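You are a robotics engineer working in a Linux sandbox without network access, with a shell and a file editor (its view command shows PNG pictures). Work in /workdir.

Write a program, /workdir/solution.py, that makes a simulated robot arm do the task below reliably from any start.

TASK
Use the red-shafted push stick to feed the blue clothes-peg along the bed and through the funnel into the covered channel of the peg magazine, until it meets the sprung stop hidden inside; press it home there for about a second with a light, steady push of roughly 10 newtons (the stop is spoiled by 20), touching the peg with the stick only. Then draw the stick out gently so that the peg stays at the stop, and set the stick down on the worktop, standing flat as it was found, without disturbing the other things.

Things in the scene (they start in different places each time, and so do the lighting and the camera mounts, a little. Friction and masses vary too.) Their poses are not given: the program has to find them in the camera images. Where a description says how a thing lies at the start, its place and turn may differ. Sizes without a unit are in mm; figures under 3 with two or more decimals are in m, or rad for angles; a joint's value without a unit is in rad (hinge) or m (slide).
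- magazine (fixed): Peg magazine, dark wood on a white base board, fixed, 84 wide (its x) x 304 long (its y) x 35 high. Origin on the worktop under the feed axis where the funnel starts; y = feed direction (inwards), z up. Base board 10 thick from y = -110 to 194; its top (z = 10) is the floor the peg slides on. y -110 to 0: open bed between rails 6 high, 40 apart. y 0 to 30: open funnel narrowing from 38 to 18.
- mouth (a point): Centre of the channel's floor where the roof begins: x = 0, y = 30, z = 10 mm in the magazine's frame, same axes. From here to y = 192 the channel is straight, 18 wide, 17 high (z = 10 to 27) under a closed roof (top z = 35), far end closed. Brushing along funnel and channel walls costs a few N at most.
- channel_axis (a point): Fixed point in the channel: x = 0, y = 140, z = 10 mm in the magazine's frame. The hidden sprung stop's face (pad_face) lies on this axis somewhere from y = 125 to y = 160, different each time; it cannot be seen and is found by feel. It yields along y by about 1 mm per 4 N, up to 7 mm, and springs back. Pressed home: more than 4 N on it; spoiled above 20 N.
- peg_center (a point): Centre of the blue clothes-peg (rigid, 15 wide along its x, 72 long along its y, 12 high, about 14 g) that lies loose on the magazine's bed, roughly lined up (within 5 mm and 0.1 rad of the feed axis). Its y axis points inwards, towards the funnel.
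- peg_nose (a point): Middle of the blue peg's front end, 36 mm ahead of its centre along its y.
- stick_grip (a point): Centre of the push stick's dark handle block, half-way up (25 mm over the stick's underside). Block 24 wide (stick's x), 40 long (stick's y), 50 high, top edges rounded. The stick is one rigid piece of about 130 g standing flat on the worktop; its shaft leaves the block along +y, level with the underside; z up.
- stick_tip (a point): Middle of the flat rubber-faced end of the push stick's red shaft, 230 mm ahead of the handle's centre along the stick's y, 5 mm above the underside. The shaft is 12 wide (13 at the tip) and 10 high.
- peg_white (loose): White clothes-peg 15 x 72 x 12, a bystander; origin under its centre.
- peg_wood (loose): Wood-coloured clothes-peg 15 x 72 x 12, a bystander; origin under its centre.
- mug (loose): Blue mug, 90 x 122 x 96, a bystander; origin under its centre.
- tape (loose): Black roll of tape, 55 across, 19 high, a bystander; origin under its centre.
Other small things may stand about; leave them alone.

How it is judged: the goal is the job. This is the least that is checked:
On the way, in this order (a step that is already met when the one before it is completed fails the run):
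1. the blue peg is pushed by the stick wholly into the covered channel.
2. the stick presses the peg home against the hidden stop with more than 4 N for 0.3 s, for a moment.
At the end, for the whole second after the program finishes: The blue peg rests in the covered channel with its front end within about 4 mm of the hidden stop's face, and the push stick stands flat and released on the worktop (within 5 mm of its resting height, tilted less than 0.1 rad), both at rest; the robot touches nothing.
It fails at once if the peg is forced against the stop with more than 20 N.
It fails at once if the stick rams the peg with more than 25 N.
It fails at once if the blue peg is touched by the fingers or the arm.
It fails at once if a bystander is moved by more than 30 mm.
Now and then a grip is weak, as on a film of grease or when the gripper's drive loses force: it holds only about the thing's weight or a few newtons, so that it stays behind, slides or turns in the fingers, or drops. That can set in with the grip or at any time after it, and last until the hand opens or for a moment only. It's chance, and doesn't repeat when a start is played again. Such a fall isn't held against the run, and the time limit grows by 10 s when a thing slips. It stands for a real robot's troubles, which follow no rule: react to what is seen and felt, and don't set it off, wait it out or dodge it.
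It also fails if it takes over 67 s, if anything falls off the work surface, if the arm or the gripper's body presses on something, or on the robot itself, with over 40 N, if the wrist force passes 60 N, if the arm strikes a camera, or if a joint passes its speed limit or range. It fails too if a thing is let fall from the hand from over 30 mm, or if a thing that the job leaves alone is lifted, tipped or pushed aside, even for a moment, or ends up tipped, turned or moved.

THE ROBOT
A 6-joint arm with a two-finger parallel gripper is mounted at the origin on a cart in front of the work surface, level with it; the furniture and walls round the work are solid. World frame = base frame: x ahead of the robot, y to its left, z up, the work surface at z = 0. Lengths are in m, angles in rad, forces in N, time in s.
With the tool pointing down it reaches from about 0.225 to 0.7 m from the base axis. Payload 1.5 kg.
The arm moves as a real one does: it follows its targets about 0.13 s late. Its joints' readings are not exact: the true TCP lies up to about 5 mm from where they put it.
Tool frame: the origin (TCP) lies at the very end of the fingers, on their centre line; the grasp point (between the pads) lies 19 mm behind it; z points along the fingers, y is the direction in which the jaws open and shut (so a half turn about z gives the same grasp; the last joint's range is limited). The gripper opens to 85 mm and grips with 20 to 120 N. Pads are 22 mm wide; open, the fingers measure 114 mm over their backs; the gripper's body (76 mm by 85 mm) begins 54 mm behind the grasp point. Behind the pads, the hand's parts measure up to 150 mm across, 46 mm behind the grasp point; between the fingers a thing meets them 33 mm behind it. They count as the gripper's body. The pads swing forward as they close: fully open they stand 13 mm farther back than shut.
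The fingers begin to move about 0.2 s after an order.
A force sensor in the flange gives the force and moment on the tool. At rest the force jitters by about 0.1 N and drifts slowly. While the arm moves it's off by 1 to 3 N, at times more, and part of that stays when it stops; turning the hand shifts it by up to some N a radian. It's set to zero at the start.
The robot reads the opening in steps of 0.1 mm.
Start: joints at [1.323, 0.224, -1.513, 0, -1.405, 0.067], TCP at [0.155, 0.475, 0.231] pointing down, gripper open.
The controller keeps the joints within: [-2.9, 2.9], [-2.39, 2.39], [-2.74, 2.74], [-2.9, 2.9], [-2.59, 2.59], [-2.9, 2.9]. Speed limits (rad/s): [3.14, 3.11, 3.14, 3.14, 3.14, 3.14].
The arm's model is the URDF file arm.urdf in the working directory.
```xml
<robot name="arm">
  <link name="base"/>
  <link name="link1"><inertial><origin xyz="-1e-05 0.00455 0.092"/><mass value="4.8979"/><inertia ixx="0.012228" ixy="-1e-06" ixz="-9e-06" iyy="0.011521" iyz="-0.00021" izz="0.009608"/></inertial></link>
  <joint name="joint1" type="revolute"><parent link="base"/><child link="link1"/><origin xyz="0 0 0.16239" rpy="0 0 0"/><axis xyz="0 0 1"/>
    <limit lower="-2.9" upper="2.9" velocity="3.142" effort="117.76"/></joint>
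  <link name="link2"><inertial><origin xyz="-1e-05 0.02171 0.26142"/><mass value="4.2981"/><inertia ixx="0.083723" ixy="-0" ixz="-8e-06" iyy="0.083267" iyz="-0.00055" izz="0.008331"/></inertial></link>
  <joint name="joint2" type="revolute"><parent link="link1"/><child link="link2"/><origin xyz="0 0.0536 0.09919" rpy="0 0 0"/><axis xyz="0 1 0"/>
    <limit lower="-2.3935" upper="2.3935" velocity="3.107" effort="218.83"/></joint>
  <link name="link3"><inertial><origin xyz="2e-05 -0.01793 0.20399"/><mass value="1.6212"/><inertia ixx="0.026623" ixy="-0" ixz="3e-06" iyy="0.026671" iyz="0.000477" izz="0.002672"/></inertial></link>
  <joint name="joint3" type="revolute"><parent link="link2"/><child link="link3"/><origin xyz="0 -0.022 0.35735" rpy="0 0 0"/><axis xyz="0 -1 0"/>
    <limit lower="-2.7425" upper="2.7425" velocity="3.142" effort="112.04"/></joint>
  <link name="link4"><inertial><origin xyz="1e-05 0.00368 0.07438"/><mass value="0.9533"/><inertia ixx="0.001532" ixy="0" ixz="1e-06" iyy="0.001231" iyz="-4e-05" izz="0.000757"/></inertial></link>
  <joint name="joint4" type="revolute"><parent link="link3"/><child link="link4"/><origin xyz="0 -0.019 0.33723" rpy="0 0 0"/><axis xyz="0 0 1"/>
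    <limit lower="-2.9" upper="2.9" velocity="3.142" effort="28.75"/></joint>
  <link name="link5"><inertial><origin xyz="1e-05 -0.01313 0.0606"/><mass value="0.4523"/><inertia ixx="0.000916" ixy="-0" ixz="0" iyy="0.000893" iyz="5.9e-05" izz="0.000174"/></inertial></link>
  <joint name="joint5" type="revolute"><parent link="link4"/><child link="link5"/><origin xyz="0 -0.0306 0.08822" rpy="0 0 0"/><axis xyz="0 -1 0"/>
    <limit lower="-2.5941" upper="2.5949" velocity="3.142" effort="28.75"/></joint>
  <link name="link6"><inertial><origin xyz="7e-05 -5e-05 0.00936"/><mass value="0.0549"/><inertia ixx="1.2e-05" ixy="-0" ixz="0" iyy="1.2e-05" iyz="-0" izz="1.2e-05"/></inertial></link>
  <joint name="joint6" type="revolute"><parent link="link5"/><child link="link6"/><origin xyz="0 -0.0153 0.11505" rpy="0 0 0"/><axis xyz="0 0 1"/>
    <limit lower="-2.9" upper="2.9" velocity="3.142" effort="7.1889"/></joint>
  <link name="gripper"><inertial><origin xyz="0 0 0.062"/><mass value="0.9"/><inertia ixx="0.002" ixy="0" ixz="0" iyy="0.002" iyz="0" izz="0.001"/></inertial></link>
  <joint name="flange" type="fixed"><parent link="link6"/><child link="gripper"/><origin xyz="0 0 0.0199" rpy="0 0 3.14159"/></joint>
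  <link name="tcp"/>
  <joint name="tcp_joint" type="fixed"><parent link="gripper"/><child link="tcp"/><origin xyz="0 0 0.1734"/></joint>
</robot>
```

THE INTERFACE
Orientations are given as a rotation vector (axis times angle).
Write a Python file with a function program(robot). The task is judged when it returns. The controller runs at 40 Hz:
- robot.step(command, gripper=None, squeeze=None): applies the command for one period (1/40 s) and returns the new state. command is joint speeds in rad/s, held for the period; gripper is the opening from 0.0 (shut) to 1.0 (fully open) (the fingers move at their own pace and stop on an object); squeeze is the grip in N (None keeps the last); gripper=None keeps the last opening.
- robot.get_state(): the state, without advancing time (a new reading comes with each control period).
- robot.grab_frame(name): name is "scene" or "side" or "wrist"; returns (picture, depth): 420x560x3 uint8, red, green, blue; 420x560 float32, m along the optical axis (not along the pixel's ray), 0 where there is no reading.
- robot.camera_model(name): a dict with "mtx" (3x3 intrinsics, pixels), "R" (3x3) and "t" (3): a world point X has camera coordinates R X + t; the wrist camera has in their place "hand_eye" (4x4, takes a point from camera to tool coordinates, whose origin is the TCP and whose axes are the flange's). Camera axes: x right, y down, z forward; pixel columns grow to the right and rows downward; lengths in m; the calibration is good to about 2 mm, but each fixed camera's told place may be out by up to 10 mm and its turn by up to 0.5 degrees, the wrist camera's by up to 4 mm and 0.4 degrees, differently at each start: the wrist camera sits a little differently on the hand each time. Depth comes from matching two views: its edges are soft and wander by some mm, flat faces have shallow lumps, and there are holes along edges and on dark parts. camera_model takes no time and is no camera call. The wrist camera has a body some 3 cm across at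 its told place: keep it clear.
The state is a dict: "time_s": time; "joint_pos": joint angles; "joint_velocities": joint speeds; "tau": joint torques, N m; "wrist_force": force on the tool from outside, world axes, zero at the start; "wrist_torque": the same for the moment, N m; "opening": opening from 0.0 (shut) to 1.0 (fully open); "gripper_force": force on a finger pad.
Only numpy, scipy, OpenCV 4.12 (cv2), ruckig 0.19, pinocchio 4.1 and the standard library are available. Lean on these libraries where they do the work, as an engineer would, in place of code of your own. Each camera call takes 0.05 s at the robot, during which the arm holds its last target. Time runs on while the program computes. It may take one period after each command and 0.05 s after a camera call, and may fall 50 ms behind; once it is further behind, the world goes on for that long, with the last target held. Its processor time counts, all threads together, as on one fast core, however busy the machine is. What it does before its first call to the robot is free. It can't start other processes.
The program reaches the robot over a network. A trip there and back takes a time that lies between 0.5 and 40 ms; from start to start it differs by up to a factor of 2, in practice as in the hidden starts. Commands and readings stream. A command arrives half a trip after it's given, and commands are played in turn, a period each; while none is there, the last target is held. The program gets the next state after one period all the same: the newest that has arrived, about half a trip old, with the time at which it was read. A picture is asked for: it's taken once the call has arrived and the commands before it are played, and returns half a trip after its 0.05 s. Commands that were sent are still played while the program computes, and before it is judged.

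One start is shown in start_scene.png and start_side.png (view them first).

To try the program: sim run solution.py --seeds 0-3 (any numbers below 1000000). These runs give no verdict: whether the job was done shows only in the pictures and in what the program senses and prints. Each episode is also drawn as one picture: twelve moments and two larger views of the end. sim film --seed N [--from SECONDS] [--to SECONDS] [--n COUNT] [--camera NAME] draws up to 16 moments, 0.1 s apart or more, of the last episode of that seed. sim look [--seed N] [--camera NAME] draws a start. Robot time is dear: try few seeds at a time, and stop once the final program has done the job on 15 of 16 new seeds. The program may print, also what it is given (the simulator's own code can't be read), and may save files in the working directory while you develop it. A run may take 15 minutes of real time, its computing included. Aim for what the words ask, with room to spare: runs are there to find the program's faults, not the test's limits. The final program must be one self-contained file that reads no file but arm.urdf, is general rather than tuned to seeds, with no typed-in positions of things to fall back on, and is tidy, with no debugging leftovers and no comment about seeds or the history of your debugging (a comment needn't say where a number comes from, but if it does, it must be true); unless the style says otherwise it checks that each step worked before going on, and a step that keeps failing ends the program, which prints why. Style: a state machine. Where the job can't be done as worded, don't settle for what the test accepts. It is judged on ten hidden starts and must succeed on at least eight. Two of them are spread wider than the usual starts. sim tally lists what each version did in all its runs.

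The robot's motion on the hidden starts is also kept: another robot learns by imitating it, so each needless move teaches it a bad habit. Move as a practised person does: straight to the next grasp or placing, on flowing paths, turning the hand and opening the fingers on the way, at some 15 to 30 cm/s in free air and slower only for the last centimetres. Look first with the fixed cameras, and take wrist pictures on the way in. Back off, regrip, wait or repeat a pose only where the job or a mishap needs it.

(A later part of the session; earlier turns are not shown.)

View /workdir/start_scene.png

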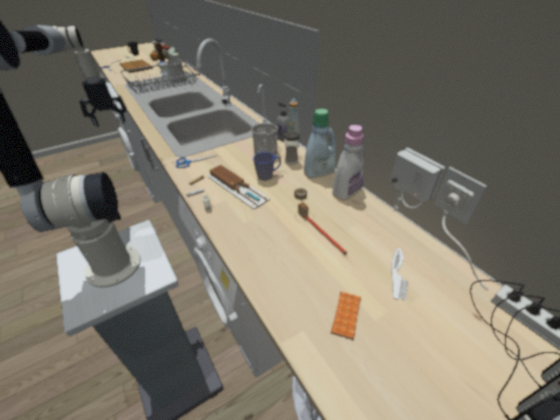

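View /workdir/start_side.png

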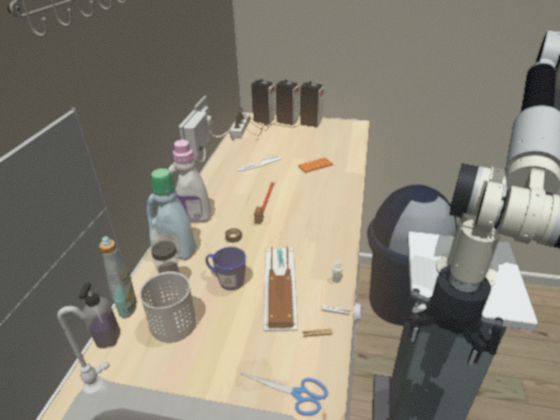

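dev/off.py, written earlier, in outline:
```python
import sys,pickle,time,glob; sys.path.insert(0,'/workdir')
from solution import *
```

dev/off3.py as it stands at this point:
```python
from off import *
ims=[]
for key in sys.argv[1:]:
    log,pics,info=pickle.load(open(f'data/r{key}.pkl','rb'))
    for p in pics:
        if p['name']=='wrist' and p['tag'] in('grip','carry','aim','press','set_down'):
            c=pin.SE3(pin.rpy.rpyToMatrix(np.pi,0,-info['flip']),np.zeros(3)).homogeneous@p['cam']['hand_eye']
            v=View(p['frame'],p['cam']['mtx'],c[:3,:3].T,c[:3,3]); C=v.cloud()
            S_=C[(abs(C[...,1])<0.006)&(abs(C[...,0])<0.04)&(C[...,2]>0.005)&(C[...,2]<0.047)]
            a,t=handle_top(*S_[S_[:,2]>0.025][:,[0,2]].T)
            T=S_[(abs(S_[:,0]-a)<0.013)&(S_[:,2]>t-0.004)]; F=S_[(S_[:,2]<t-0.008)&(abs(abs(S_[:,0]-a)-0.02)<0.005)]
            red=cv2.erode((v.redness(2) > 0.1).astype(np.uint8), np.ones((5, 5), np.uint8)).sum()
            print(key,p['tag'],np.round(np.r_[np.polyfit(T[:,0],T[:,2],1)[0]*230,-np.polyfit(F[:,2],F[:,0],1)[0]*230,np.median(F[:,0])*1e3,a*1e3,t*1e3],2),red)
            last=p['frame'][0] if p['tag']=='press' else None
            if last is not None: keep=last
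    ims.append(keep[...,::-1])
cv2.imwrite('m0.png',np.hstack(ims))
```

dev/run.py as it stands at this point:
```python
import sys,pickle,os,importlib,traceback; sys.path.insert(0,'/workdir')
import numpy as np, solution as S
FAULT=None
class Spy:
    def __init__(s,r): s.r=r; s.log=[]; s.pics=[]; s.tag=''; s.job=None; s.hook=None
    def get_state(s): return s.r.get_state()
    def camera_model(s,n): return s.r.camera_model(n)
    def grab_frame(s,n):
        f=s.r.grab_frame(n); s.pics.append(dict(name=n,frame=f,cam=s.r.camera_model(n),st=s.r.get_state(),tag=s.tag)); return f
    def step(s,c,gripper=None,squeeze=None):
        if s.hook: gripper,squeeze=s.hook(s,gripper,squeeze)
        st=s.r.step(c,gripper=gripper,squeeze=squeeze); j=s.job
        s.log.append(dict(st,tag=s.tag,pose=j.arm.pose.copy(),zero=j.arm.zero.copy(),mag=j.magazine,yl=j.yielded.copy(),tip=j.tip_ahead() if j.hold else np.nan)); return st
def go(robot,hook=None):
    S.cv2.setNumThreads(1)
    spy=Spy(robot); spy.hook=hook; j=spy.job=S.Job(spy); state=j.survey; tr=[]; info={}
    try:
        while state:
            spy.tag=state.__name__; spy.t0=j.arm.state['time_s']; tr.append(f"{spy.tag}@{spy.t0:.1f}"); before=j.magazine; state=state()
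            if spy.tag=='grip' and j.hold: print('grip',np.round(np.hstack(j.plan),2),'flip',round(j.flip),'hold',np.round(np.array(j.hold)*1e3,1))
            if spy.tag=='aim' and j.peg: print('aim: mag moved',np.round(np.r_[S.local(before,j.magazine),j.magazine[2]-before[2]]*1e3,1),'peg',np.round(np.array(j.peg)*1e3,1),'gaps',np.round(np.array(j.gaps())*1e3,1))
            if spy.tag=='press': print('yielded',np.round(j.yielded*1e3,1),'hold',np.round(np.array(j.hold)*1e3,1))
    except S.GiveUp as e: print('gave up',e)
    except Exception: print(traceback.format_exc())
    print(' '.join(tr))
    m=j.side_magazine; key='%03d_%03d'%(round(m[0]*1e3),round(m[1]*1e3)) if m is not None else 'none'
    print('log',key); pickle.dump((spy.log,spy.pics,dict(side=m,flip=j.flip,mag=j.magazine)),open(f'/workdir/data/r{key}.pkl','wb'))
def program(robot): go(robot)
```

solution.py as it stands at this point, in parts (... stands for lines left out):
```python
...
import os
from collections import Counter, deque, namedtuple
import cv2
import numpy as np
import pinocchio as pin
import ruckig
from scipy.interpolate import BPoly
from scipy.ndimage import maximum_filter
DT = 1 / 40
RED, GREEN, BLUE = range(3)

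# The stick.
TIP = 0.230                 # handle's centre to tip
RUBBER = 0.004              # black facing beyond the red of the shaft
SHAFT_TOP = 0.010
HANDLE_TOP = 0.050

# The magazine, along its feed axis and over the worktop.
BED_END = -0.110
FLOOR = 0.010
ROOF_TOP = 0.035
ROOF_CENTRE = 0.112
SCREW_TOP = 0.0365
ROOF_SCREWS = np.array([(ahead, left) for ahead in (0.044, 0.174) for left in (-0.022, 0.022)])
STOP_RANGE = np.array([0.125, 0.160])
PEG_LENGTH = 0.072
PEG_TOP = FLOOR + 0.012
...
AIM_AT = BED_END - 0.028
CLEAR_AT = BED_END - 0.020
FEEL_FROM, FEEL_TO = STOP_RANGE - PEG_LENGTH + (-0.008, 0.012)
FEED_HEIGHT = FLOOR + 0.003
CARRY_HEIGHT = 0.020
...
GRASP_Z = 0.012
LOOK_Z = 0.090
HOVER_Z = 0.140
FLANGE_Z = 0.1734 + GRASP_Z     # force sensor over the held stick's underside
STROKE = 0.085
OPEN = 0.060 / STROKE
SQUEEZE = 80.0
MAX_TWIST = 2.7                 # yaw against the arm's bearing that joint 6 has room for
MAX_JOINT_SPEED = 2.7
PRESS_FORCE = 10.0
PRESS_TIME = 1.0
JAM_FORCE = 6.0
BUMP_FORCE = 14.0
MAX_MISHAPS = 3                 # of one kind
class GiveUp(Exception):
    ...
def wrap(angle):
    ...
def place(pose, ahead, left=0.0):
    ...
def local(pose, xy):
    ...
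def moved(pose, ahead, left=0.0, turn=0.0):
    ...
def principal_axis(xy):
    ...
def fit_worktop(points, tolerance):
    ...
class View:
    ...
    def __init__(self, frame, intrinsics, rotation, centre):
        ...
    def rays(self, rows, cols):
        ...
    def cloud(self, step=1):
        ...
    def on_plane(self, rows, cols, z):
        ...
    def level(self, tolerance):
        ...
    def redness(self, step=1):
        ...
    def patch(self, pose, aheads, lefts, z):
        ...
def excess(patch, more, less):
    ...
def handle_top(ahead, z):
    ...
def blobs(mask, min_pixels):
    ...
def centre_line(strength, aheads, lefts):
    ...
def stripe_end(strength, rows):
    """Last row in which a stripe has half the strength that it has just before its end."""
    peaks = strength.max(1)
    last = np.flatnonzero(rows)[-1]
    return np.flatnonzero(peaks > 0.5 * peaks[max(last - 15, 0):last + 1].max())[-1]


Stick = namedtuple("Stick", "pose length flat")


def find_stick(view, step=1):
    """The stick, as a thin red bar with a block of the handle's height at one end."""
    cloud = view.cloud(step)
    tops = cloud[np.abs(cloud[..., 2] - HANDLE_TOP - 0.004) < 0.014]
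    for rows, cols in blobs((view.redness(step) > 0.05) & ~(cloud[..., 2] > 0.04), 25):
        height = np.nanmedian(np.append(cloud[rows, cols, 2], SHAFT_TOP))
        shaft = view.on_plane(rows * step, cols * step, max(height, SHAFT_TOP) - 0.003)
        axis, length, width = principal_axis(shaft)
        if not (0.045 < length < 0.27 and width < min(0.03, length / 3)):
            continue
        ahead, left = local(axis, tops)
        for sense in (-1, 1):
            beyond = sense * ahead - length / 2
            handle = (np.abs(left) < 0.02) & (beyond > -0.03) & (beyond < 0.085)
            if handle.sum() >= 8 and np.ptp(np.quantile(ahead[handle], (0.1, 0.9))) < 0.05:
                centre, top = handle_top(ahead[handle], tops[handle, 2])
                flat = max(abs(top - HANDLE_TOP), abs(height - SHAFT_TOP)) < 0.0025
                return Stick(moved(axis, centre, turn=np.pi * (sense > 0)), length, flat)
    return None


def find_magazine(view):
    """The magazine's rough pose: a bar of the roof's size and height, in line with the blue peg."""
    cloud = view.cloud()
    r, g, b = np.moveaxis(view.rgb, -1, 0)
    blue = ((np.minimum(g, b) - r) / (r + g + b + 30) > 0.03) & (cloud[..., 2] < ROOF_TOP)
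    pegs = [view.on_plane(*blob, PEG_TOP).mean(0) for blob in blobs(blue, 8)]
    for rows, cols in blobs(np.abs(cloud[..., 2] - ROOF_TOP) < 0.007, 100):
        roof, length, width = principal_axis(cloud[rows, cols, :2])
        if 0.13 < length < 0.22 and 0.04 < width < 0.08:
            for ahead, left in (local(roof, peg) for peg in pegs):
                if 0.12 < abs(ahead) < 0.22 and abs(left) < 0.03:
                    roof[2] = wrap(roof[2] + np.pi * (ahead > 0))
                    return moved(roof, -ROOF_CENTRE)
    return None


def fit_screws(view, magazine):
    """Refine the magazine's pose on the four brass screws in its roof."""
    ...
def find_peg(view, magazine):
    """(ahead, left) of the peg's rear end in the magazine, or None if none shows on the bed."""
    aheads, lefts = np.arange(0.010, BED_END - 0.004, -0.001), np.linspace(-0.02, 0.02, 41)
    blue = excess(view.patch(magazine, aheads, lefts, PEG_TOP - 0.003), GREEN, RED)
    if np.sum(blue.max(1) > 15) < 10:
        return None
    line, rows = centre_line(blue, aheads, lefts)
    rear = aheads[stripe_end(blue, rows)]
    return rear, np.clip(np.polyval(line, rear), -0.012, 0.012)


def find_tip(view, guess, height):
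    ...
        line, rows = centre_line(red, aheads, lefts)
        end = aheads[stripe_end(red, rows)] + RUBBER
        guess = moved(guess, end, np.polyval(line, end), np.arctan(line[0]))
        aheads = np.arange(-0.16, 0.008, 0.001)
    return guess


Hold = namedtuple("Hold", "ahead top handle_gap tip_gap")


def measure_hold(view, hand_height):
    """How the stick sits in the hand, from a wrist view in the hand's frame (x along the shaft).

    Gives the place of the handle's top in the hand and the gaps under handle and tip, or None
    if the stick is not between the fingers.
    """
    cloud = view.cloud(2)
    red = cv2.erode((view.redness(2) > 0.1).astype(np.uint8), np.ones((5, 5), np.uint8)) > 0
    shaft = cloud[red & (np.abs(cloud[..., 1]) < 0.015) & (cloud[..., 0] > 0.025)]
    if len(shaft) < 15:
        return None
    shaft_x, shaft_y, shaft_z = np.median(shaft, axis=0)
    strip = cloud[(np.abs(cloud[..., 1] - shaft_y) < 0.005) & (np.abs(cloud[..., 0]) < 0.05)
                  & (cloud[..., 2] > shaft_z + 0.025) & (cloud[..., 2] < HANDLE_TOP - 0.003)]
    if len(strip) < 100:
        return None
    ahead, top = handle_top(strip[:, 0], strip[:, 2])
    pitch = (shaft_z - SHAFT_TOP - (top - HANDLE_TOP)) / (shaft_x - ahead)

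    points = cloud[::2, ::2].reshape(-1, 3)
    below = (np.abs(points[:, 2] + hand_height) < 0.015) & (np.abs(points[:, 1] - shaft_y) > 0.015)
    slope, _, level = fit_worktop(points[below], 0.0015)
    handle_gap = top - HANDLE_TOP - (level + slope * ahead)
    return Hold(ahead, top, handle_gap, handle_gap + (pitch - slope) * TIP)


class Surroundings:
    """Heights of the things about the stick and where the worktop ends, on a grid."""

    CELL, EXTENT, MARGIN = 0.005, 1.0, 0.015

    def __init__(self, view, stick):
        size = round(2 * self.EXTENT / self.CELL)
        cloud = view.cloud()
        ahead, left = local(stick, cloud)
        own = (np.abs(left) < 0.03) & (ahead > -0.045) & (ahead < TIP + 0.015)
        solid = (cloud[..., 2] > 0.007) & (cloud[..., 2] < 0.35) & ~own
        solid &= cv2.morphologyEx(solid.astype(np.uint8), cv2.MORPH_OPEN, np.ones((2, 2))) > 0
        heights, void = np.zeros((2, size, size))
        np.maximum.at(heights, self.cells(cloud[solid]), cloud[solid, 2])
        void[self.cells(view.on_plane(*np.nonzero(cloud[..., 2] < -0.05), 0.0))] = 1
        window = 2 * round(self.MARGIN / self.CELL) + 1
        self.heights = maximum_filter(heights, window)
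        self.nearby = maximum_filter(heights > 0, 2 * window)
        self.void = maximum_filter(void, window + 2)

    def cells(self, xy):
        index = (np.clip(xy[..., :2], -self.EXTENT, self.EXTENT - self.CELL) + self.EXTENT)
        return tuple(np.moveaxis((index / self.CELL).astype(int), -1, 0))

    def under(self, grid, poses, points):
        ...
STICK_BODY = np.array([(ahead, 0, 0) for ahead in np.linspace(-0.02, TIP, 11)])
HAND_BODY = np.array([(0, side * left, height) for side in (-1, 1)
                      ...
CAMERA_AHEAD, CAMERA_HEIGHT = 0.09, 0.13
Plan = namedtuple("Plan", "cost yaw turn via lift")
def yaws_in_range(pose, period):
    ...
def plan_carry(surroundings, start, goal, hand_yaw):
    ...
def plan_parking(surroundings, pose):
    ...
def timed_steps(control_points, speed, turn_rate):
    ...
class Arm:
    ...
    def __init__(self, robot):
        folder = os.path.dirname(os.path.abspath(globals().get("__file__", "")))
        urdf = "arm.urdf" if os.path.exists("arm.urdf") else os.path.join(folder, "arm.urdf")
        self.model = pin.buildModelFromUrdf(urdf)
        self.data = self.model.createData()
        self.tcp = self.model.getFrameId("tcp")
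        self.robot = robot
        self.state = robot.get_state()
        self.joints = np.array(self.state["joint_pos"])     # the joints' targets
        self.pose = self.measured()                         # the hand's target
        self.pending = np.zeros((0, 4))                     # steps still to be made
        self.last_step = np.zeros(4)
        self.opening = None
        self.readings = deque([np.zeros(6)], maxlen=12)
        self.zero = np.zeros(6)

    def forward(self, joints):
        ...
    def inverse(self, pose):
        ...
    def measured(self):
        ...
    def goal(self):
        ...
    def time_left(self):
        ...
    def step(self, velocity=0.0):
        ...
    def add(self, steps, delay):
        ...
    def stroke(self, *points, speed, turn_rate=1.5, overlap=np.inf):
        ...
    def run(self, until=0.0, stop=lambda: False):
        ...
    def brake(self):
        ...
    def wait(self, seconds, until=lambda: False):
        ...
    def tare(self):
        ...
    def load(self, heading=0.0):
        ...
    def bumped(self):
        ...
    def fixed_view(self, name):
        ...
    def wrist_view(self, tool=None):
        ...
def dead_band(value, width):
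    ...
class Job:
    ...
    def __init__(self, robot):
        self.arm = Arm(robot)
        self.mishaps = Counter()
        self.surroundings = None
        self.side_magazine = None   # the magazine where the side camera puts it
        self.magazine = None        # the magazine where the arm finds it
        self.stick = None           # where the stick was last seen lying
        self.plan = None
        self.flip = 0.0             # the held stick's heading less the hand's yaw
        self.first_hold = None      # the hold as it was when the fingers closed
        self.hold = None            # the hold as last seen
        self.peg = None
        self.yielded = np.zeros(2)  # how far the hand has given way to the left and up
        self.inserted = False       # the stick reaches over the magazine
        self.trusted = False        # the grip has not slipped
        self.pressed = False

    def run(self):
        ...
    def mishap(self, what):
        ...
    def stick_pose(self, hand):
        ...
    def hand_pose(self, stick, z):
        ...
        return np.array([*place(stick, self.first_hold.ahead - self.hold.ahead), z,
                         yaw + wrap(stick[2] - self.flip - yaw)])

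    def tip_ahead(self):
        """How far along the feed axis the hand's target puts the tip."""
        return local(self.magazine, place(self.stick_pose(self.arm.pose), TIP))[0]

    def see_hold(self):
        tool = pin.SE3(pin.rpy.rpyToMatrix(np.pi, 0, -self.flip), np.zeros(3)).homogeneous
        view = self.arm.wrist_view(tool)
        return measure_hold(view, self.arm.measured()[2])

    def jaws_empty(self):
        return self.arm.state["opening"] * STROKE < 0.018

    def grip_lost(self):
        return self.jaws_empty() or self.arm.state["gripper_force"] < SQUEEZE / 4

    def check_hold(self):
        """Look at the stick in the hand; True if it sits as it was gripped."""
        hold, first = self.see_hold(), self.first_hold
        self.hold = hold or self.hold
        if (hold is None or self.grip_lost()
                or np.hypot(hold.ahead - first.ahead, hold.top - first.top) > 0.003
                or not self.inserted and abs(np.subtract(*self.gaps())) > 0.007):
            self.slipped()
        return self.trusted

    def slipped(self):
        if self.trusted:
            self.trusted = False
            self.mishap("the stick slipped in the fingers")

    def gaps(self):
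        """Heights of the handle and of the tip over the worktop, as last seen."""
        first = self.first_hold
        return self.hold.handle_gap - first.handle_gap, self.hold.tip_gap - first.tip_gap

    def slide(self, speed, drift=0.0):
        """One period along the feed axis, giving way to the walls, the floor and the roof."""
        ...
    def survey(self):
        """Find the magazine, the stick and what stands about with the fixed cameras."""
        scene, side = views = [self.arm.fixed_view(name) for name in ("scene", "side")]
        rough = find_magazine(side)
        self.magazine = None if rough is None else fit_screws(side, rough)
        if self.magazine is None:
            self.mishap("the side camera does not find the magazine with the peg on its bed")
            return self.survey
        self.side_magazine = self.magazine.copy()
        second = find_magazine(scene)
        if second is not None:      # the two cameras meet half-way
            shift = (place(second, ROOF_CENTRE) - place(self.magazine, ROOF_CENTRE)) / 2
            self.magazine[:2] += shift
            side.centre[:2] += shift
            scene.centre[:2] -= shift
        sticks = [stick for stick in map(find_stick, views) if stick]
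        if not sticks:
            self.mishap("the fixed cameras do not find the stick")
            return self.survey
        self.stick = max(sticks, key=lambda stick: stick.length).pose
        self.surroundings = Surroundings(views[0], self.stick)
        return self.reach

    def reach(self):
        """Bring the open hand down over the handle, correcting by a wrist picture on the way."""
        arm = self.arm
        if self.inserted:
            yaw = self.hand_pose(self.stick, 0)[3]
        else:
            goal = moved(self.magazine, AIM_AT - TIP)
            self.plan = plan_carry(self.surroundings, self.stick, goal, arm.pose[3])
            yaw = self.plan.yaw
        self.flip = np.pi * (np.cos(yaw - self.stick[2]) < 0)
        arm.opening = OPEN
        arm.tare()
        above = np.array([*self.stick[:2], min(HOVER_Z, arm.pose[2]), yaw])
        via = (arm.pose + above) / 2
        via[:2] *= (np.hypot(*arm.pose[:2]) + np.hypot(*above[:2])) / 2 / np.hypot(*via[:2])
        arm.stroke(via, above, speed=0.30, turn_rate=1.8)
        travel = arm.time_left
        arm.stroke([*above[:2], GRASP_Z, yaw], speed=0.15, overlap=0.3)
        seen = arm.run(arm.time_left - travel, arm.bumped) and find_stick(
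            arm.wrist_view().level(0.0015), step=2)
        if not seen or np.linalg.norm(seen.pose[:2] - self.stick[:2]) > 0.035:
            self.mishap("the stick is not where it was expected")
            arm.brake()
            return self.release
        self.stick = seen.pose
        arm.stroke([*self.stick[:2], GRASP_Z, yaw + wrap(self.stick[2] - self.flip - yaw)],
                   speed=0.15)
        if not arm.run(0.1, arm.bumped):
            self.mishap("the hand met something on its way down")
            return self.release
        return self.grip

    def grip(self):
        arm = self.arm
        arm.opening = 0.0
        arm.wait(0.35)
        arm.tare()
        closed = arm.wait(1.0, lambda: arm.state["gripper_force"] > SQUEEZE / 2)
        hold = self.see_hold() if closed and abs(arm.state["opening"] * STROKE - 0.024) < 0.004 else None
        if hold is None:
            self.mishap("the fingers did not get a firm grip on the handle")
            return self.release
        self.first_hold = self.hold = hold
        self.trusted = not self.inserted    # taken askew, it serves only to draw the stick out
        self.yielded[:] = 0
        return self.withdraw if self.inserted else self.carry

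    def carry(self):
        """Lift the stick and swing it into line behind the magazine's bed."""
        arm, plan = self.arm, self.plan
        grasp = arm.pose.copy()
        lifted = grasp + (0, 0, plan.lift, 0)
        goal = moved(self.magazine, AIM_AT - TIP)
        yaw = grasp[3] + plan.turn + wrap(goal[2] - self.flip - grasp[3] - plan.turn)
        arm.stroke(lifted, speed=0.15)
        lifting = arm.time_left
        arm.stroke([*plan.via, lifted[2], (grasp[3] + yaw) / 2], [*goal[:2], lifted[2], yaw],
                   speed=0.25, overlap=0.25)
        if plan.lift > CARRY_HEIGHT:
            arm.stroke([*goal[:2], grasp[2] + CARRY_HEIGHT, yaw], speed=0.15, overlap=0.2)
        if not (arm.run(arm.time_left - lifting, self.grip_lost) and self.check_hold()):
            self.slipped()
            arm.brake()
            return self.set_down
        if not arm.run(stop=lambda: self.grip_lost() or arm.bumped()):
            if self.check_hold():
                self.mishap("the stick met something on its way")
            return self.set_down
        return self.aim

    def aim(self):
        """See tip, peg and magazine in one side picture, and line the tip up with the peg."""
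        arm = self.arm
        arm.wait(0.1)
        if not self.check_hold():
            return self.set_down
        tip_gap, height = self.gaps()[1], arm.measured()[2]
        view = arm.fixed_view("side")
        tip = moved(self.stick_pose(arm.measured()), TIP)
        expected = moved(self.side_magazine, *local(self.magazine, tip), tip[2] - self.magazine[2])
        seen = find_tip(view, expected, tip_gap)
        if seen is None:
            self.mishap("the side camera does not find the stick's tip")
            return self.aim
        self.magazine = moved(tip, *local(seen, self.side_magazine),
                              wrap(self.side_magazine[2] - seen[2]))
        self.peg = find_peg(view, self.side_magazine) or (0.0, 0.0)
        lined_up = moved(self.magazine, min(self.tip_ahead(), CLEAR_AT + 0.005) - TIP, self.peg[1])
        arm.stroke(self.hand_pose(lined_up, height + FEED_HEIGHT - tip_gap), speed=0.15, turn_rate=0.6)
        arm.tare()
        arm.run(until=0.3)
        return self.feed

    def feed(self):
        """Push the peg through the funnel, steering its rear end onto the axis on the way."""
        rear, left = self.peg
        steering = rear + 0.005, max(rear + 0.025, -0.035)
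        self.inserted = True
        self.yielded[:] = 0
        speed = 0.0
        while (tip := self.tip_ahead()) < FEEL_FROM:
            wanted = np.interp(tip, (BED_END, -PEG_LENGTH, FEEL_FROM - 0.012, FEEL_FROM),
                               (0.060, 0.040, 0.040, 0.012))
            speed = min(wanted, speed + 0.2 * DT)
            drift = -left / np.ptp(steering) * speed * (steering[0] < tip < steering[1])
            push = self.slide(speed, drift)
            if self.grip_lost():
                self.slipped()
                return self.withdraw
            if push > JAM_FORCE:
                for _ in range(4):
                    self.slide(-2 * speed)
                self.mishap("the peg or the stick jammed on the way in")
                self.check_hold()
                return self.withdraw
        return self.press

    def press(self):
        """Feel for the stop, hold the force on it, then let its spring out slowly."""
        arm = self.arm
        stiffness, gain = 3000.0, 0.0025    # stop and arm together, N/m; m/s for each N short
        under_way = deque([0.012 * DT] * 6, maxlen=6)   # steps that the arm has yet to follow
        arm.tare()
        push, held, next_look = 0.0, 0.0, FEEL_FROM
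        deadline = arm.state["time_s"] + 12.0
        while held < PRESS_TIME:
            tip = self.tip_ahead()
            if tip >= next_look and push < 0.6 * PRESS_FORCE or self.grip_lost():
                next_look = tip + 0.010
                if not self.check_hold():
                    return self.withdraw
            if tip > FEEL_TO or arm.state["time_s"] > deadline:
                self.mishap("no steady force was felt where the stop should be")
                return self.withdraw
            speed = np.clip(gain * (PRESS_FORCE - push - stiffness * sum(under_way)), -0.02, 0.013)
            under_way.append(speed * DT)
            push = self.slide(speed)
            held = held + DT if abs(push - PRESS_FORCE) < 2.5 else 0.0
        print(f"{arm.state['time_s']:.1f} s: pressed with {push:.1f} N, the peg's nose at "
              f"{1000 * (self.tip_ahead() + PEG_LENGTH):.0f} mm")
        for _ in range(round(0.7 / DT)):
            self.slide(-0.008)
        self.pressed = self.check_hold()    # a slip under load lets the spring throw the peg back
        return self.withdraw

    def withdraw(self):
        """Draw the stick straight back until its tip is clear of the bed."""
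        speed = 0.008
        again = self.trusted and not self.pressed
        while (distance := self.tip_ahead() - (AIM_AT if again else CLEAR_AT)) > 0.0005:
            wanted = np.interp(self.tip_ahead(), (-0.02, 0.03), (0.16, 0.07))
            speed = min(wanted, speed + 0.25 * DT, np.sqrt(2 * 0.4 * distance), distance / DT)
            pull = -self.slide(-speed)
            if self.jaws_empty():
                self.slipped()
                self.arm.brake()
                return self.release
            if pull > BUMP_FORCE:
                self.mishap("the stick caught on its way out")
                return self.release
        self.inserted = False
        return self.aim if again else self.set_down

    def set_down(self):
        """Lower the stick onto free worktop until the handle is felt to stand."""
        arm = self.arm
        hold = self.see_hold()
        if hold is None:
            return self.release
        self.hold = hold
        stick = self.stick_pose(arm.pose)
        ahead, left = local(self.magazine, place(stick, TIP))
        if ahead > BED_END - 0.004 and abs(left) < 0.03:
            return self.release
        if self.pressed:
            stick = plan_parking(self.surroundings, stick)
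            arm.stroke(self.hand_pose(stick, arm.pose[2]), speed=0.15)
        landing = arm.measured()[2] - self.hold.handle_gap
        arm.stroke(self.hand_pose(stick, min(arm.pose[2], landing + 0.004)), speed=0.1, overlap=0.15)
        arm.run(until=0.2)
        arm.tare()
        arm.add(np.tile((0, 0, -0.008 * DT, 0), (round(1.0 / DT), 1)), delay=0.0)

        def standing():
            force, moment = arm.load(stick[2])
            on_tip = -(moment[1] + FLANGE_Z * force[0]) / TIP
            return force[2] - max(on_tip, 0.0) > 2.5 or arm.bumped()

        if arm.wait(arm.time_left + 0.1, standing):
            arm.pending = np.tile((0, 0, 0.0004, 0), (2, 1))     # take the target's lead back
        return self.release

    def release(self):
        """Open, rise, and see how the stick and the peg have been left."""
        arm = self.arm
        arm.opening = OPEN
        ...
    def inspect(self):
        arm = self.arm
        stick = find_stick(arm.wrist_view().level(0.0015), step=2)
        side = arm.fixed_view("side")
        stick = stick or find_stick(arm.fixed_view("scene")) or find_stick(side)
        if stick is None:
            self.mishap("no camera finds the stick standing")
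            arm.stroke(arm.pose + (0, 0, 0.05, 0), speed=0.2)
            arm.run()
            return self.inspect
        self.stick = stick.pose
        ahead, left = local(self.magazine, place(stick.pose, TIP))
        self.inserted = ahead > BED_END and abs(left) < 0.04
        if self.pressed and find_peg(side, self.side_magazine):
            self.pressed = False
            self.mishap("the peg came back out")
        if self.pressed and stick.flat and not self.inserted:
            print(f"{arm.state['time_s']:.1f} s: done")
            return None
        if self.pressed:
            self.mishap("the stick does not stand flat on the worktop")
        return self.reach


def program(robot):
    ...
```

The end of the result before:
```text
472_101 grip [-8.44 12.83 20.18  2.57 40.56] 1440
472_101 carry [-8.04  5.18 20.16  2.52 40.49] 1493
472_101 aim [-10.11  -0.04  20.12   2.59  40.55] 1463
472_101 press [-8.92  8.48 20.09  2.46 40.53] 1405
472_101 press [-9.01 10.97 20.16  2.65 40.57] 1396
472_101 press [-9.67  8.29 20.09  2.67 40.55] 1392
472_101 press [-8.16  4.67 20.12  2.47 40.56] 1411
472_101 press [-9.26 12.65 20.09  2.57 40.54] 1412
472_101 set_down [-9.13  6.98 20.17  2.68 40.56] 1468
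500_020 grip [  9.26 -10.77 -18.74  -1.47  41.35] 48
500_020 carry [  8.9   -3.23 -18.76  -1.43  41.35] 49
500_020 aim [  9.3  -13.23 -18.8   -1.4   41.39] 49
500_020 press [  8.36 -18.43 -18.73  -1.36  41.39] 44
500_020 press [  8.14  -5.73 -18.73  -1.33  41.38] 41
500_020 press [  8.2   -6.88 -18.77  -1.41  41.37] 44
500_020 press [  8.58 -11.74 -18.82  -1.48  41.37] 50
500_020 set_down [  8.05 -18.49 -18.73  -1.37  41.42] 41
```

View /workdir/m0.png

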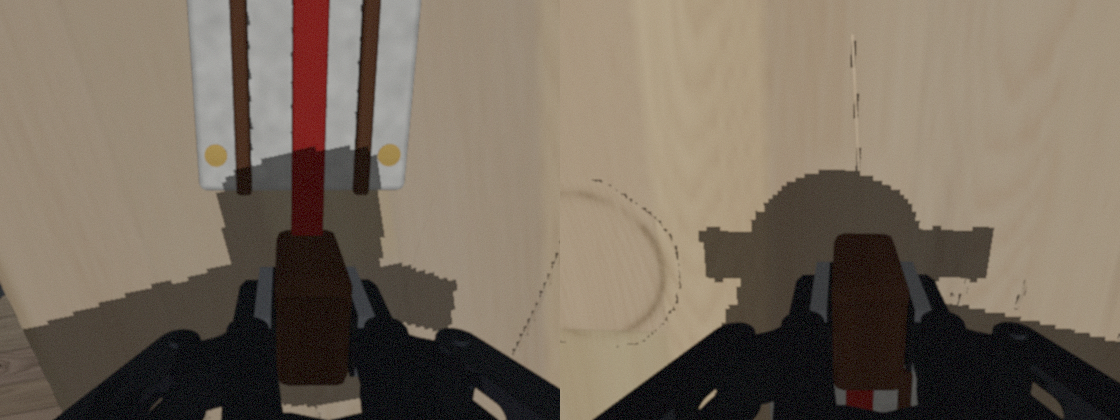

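```bash
cd /workdir; python - <<'E'
s=open('solution.py').read()
def rep(a,b):
    global s
    assert s.count(a)==1,a
    s=s.replace(a,b)
rep(s[s.index("    cloud = view.cloud(2)\n    red = cv2.erode"):s.index("    slope, _, level = fit_worktop")],'''    cloud = view.cloud()
    x, y, z = np.moveaxis(cloud, -1, 0)
    rows, cols = np.nonzero((np.abs(y) < 0.007) & (np.abs(x) < 0.05) & (z < HANDLE_TOP - 0.003)
                            & (z > max(HANDLE_TOP - hand_height - 0.012, 0.0)))
    if len(rows) < 800:
        return None
    ahead, top = handle_top(x[rows, cols], z[rows, cols])
    along = view.on_plane(rows, cols, top)[:, 0] - ahead    # free of the depth's noise
    face = np.abs(along) < 0.014
    if face.sum() < 400:
        return None
    pitch = np.polyfit(along[face], z[rows, cols][face], 1)[0]

    points = cloud[::4, ::4].reshape(-1, 3)
    below = (np.abs(points[:, 2] + hand_height) < 0.015) & (np.abs(points[:, 1]) > 0.015)
''')
open('solution.py','w').write(s)
E
cat > dev/off3.py <<'E'
from off import *
class R:
    def get_state(s): return dict(joint_pos=np.array([1.323,0.224,-1.513,0,-1.405,0.067]))
arm=Arm(R())
for key in sys.argv[1:]:
    log,pics,info=pickle.load(open(f'data/r{key}.pkl','rb'))
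    for p in pics:
        if p['name']=='wrist' and p['tag'] in('grip','carry','aim','press','set_down','feed'):
            c=pin.SE3(pin.rpy.rpyToMatrix(np.pi,0,-info['flip']),np.zeros(3)).homogeneous@p['cam']['hand_eye']; t=time.process_time()
            h=measure_hold(View(p['frame'],p['cam']['mtx'],c[:3,:3].T,c[:3,3]),arm.forward(p['st']['joint_pos'])[2,3])
            print(key,p['tag'],p['st']['time_s'],h and np.round(np.array(h)*1e3,1),round(time.process_time()-t,3))
E
OMP_NUM_THREADS=1 python dev/off3.py 472_101 500_020
```

```text
472_101 grip 5.525 [ 2.6 40.5  0.  -4.7] 0.014
472_101 carry 6.175 [ 2.7 40.5 16.8 13. ] 0.013
472_101 aim 7.2417 [ 2.6 40.6 20.9 15.2] 0.013
472_101 press 12.175 [ 2.5 40.5 13.8  7.7] 0.013
472_101 press 13.0917 [ 2.7 40.6 13.8  8.4] 0.013
472_101 press 14.0083 [ 2.6 40.5 13.8  8.1] 0.013
472_101 press 14.9 [ 2.6 40.5 13.7  8.4] 0.012
472_101 press 17.7417 [ 2.6 40.5 13.8  7.8] 0.013
472_101 set_down 19.9417 [ 2.7 40.6 14.3  7.5] 0.012
500_020 grip 5.4083 [-1.5 41.3 -0.1  5.1] 0.008
500_020 carry 6.05 [-1.5 41.3 13.9 20.2] 0.008
500_020 aim 7.4667 [-1.5 41.4 20.2 27.4] 0.008
500_020 press 12.325 [-1.4 41.4 13.7 18.4] 0.009
500_020 press 13.2667 [-1.5 41.4 13.7 18.5] 0.009
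500_020 press 14.2167 [-1.5 41.4 13.7 18. ] 0.008
500_020 press 16.3083 [-1.5 41.4 14.1 17.6] 0.009
500_020 set_down 18.225 [-1.4 41.4 13.  17.8] 0.008
```

```bash
cd /workdir; python - <<'E'
s=open('solution.py').read()
def rep(a,b):
    global s
    assert s.count(a)==1,a
    s=s.replace(a,b)
def between(a,b): 
    i=s.index(a); return s[i:s.index(b,i)]
rep("import os\n","")
rep(between("        folder = os.path","        self.data"),'        self.model = pin.buildModelFromUrdf("arm.urdf")\n')
rep('"ahead top handle_gap tip_gap"','"ahead top pitch gap worktop_slope"')
rep('''    Gives the place of the handle's top in the hand and the gaps under handle and tip, or None
    if the stick is not between the fingers.''','''    Gives the place and pitch of the handle's top face, the gap under the handle and the slope
    of the worktop, or None if the handle is not between the fingers.''')
rep(between("    handle_gap = top - HANDLE_TOP","\n\nclass Surr"),"    return Hold(ahead, top, pitch, top - HANDLE_TOP - (level + slope * ahead), slope)\n")
rep(between("def find_stick","def find_magazine"),'''def find_stick(view, step=1):
    """The stick, as a thin red bar with a dark block of the handle's height at one end."""
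    cloud = view.cloud(step)
    high = np.abs(cloud[..., 2] - HANDLE_TOP - 0.005) < 0.014
    tops, paleness = cloud[high], view.rgb[::step, ::step, BLUE][high]
    for rows, cols in blobs((view.redness(step) > 0.05) & ~(cloud[..., 2] > 0.04), 25):
        height = np.nanmedian(np.append(cloud[rows, cols, 2], SHAFT_TOP))
        shaft = view.on_plane(rows * step, cols * step, max(height, SHAFT_TOP) - 0.003)
        axis, length, width = principal_axis(shaft)
        if not (0.045 < length < 0.27 and width < min(0.03, length / 3)):
            continue
        ahead, left = local(axis, tops)
        ends = [(np.abs(left) < 0.02) & (np.abs(sense * ahead - length / 2 - 0.025) < 0.055)
                for sense in (-1, 1)]
        ends = [end for end in ends if end.sum() >= 8]
        if ends:
            handle = min(ends, key=lambda end: np.median(paleness[end]))
            centre, top = handle_top(ahead[handle], tops[handle, 2])
            flat = max(abs(top - HANDLE_TOP), abs(height - SHAFT_TOP)) < 0.003
            return Stick(moved(axis, centre, turn=np.pi * (centre > 0)), flat)
    return None


''')
rep('"pose length flat"','"pose flat"')
rep('''    blue = excess(view.patch(magazine, aheads, lefts, PEG_TOP - 0.003), GREEN, RED)
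    if np.sum(blue.max(1) > 15) < 10:''','''    patch = view.patch(magazine, aheads, lefts, PEG_TOP - 0.003)
    blue = excess(patch, GREEN, RED)
    if np.sum((blue / patch[..., GREEN]).max(1) > 0.15) < 10:''')
rep('''        sticks = [stick for stick in map(find_stick, views) if stick]
        if not sticks:''','''        stick = find_stick(scene) or find_stick(side)
        if stick is None:''')
rep('''        self.stick = max(sticks, key=lambda stick: stick.length).pose
        self.surroundings = Surroundings(views[0], self.stick)''','''        self.stick = stick.pose
        self.surroundings = Surroundings(scene, self.stick)''')
rep('''scene, side = views = [self.arm.fixed_view(name) for name in ("scene", "side")]''','''scene, side = self.arm.fixed_view("scene"), self.arm.fixed_view("side")''')
rep('''        size = round(2 * self.EXTENT / self.CELL)
''','''        size = round(2 * self.EXTENT / self.CELL)
        self.corner = np.full(2, -self.EXTENT)
''')
rep(between("        index = (np.clip(xy","\n    def under"),'''        index = np.clip(xy[..., :2] - self.corner, 0, 2 * self.EXTENT - self.CELL) / self.CELL
        return tuple(np.moveaxis(index.astype(int), -1, 0))
''')
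rep('''        self.trusted = False        # the grip has not slipped
''','''        self.square = False         # the stick stood flat on the worktop when it was gripped
        self.firm = False           # the grip has not slipped since
''')
rep(between("    def see_hold","    def jaws_empty"),'''    def see_hold(self):
        if self.jaws_empty():
            return None
        tool = pin.SE3(pin.rpy.rpyToMatrix(np.pi, 0, -self.flip), np.zeros(3)).homogeneous
        view = self.arm.wrist_view(tool)
        return measure_hold(view, self.arm.measured()[2])

''')
rep(between("        if (hold is None or self.grip_lost()","    def slide"),'''        if (hold is None or self.grip_lost()
                or np.hypot(hold.ahead - first.ahead, hold.top - first.top) > 0.0025
                or abs(hold.pitch - first.pitch) * TIP > 0.007):
            self.slipped()
        return self.firm

    def slipped(self):
        if self.firm:
            self.firm = False
            self.mishap("the stick slipped in the fingers")

    def tip_gap(self):
        """Height of the tip's underside over the worktop, as last seen."""
        hold, first = self.hold, self.first_hold
        sag = dead_band((hold.pitch - first.pitch) * TIP, 0.002)
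        return hold.gap + sag - (hold.worktop_slope - first.worktop_slope) * TIP

''')
rep('''        self.stick = seen.pose
''','''        self.stick, self.square = seen.pose, seen.flat and not self.inserted
''')
rep('''        hold = self.see_hold() if closed and abs(arm.state["opening"] * STROKE - 0.024) < 0.004 else None
''','''        on_handle = abs(arm.state["opening"] * STROKE - HANDLE_WIDTH) < 0.004
        hold = self.see_hold() if closed and on_handle else None
''')
rep("HANDLE_TOP = 0.050\n","HANDLE_TOP = 0.050\nHANDLE_WIDTH = 0.024\n")
rep("        self.trusted = not self.inserted    # taken askew, it serves only to draw the stick out\n","        self.firm = True\n")
rep('''            return self.set_down
        return self.aim

''','''            return self.set_down
        return self.aim if self.square and not self.pressed else self.set_down

''')
rep('''        arm.wait(0.1)
        if not self.check_hold():''','''        self.inserted = False
        arm.wait(0.1)
        if not self.check_hold():''')
rep("self.gaps()[1]","self.tip_gap()")
rep('''        self.magazine = moved(tip, *local(seen, self.side_magazine),
                              wrap(self.side_magazine[2] - seen[2]))
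''','''        magazine = moved(tip, *local(seen, self.side_magazine), self.side_magazine[2] - seen[2])
        self.surroundings.corner += magazine[:2] - self.magazine[:2]
        self.magazine = magazine
''')
rep("push < 0.6 * PRESS_FORCE","push < 0.75 * PRESS_FORCE")
rep('''        for _ in range(round(0.7 / DT)):
            self.slide(-0.008)
''','''        for _ in range(round(1.5 / DT)):
            if self.slide(-0.010) < 1.5:
                break
''')
rep("        speed = 0.008\n        again = self.trusted and not self.pressed","        speed = 0.0\n        again = self.firm and self.square and not self.pressed")
rep("        self.inserted = False\n        return self.aim if again","        return self.aim if again")
rep(between('''        hold = self.see_hold()
        if hold is None:
            return self.release
        self.hold = hold''',"        def standing"),'''        hold = self.see_hold()
        self.hold = hold or self.hold
        if self.jaws_empty() or self.inserted and self.tip_ahead() > BED_END - 0.006:
            return self.release
        stick = self.stick_pose(arm.pose)
        if self.pressed:
            stick = plan_parking(self.surroundings, stick)
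            arm.stroke(self.hand_pose(stick, arm.pose[2]), speed=0.15)
        landing = arm.measured()[2] - hold.gap + 0.02 * abs(hold.pitch) if hold else GRASP_Z
        arm.tare()
        arm.stroke(self.hand_pose(stick, min(arm.pose[2], landing + 0.001)), speed=0.1, overlap=0.15)
        arm.add(np.tile((0, 0, -0.004 * DT, 0), (round(1.5 / DT), 1)), delay=arm.time_left - 0.1)

''')
rep('''        if arm.wait(arm.time_left + 0.1, standing):
            arm.pending = np.tile((0, 0, 0.0004, 0), (2, 1))     # take the target's lead back
        return self.release''','''        arm.run(until=1.5, stop=arm.bumped)
        arm.run(stop=standing)
        return self.release''')
open('solution.py','w').write(s)
E
sed -i "s/np.round(np.array(j.gaps())\*1e3,1)/round(j.tip_gap()*1e3,1)/" dev/run.py; grep -n trusted solution.py; sim run dev/run.py --seeds 1,2,4,5,6,7 | grep -v drawn
```

```text
seed 1: ran (28.28 s, 0.18 s of it while the program computed)
  peaks (forces smoothed over 0.04 s; joint_speed as a share of its limit): {'wrist_N': 9.45, 'joint_speed': 0.44}
  printed:
    grip [ 4.    1.27 -2.64  0.54 -0.34  0.02] flip 3 hold [-3.7 40.1 21.9 -0.2 -0.3]
    7.7 s: the stick met something on its way
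    grip [ 1.68 -1.28 -0.1   0.55 -0.34  0.02] flip 3 hold [-0.2 40.  27.9 -0.1  0.5]
    aim: mag moved [13.  -4.9  2.3] peg [-96.   -0.8] gaps 20.2
    21.4 s: pressed with 9.7 N, the peg's nose at 139 mm
    yielded [-0.2  0. ] hold [-0.4 40.1 30.2 15.3  5.6]
    26.9 s: done
    survey@0.0 reach@0.1 grip@4.4 carry@4.9 set_down@7.7 release@9.2 inspect@10.4 reach@10.6 grip@11.5 carry@12.1 aim@13.0 feed@13.4 press@18.1 withdraw@22.3 set_down@24.1 release@25.6 inspect@26.7
    log 481_029
seed 2: ran (22.54 s, 0.08 s of it while the program computed)
  peaks (forces smoothed over 0.04 s; joint_speed as a share of its limit): {'wrist_N': 11.48, 'joint_speed': 0.48}
  printed:
    grip [ 2.96  0.18  1.22  0.49 -0.31  0.02] flip 0 hold [  3.   38.5 -21.6  -0.    3.6]
    aim: mag moved [  3.9  -9.4 -12. ] peg [-86.    6.2] gaps 21.8
    15.7 s: pressed with 9.9 N, the peg's nose at 149 mm
    yielded [2.9 0.2] hold [  3.1  38.5 -22.8  12.9   1.7]
    21.2 s: done
    survey@0.0 reach@0.1 grip@4.5 carry@5.0 aim@6.7 feed@7.1 press@11.7 withdraw@16.6 set_down@18.6 release@19.9 inspect@21.1
    log 560_075
seed 4: ran (23.07 s, 0.08 s of it while the program computed)
  peaks (forces smoothed over 0.04 s; joint_speed as a share of its limit): {'wrist_N': 11.27, 'joint_speed': 0.46}
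  printed:
    grip [ 3.95  1.15 -2.89  0.47 -0.37  0.02] flip 3 hold [-3.2 36.8 22.3 -0.3  0. ]
    aim: mag moved [ 13.   -5.2 -11.5] peg [-90.   -2.5] gaps 20.5
    16.3 s: pressed with 9.8 N, the peg's nose at 137 mm
    yielded [0.8 0. ] hold [-3.1 36.8 17.7 13.6  3.6]
    21.8 s: done
    survey@0.0 reach@0.1 grip@4.7 carry@5.3 aim@8.2 feed@8.6 press@13.3 withdraw@17.2 set_down@19.0 release@20.4 inspect@21.6
    log 535_027
seed 5: ran (22.41 s, 0.13 s of it while the program computed)
  peaks (forces smoothed over 0.04 s; joint_speed as a share of its limit): {'wrist_N': 10.45, 'joint_speed': 0.33}
  printed:
    grip [ 3.43 -0.6  -1.06  0.52 -0.32  0.02] flip 3 hold [-1.8 38.  15.3 -0.1 -3.8]
    aim: mag moved [ 5.  -2.4 -1.1] peg [-82.    4.9] gaps 20.6
    15.7 s: pressed with 10.0 N, the peg's nose at 139 mm
    yielded [-0.2  0. ] hold [-1.9 38.  22.1 14.1  0.1]
    21.0 s: done
    survey@0.0 reach@0.1 grip@5.1 carry@5.7 aim@7.6 feed@7.9 press@12.5 withdraw@16.5 set_down@18.4 release@19.7 inspect@20.9
    log 479_105
seed 6: ran (23.47 s, 0.07 s of it while the program computed)
  peaks (forces smoothed over 0.04 s; joint_speed as a share of its limit): {'wrist_N': 10.37, 'joint_speed': 0.45}
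  printed:
    grip [ 3.54  0.38 -2.01  0.53 -0.27  0.02] flip 3 hold [-3.1 42.8 30.5 -0.2 -1.5]
    aim: mag moved [ 5.1 -6.7  9. ] peg [-94.  -2.] gaps 19.6
    16.6 s: pressed with 10.0 N, the peg's nose at 147 mm
    yielded [-0.2  0. ] hold [-3.1 42.8 27.2 14.3  3.6]
    22.2 s: done
    survey@0.0 reach@0.1 grip@4.8 carry@5.4 aim@7.7 feed@8.2 press@12.8 withdraw@17.5 set_down@19.4 release@20.8 inspect@22.0
    log 511_157
seed 7: ran (24.36 s, 0.06 s of it while the program computed)
  peaks (forces smoothed over 0.04 s; joint_speed as a share of its limit): {'wrist_N': 12.11, 'joint_speed': 0.47}
  printed:
    grip [ 4.08 -0.74  2.19  0.5  -0.34  0.02] flip 0 hold [  0.1  39.9 -25.9  -0.1  -0.7]
    aim: mag moved [  9.8  -8.7 -21.8] peg [-90.   -1.2] gaps 21.6
    17.3 s: pressed with 10.1 N, the peg's nose at 156 mm
    yielded [3. 0.] hold [  0.2  39.8 -25.3  13.1  -3.2]
    23.1 s: done
    survey@0.0 reach@0.1 grip@4.4 carry@5.0 aim@7.5 feed@7.9 press@12.5 withdraw@18.2 set_down@20.3 release@21.7 inspect@22.9
    log 562_041
6 run
```

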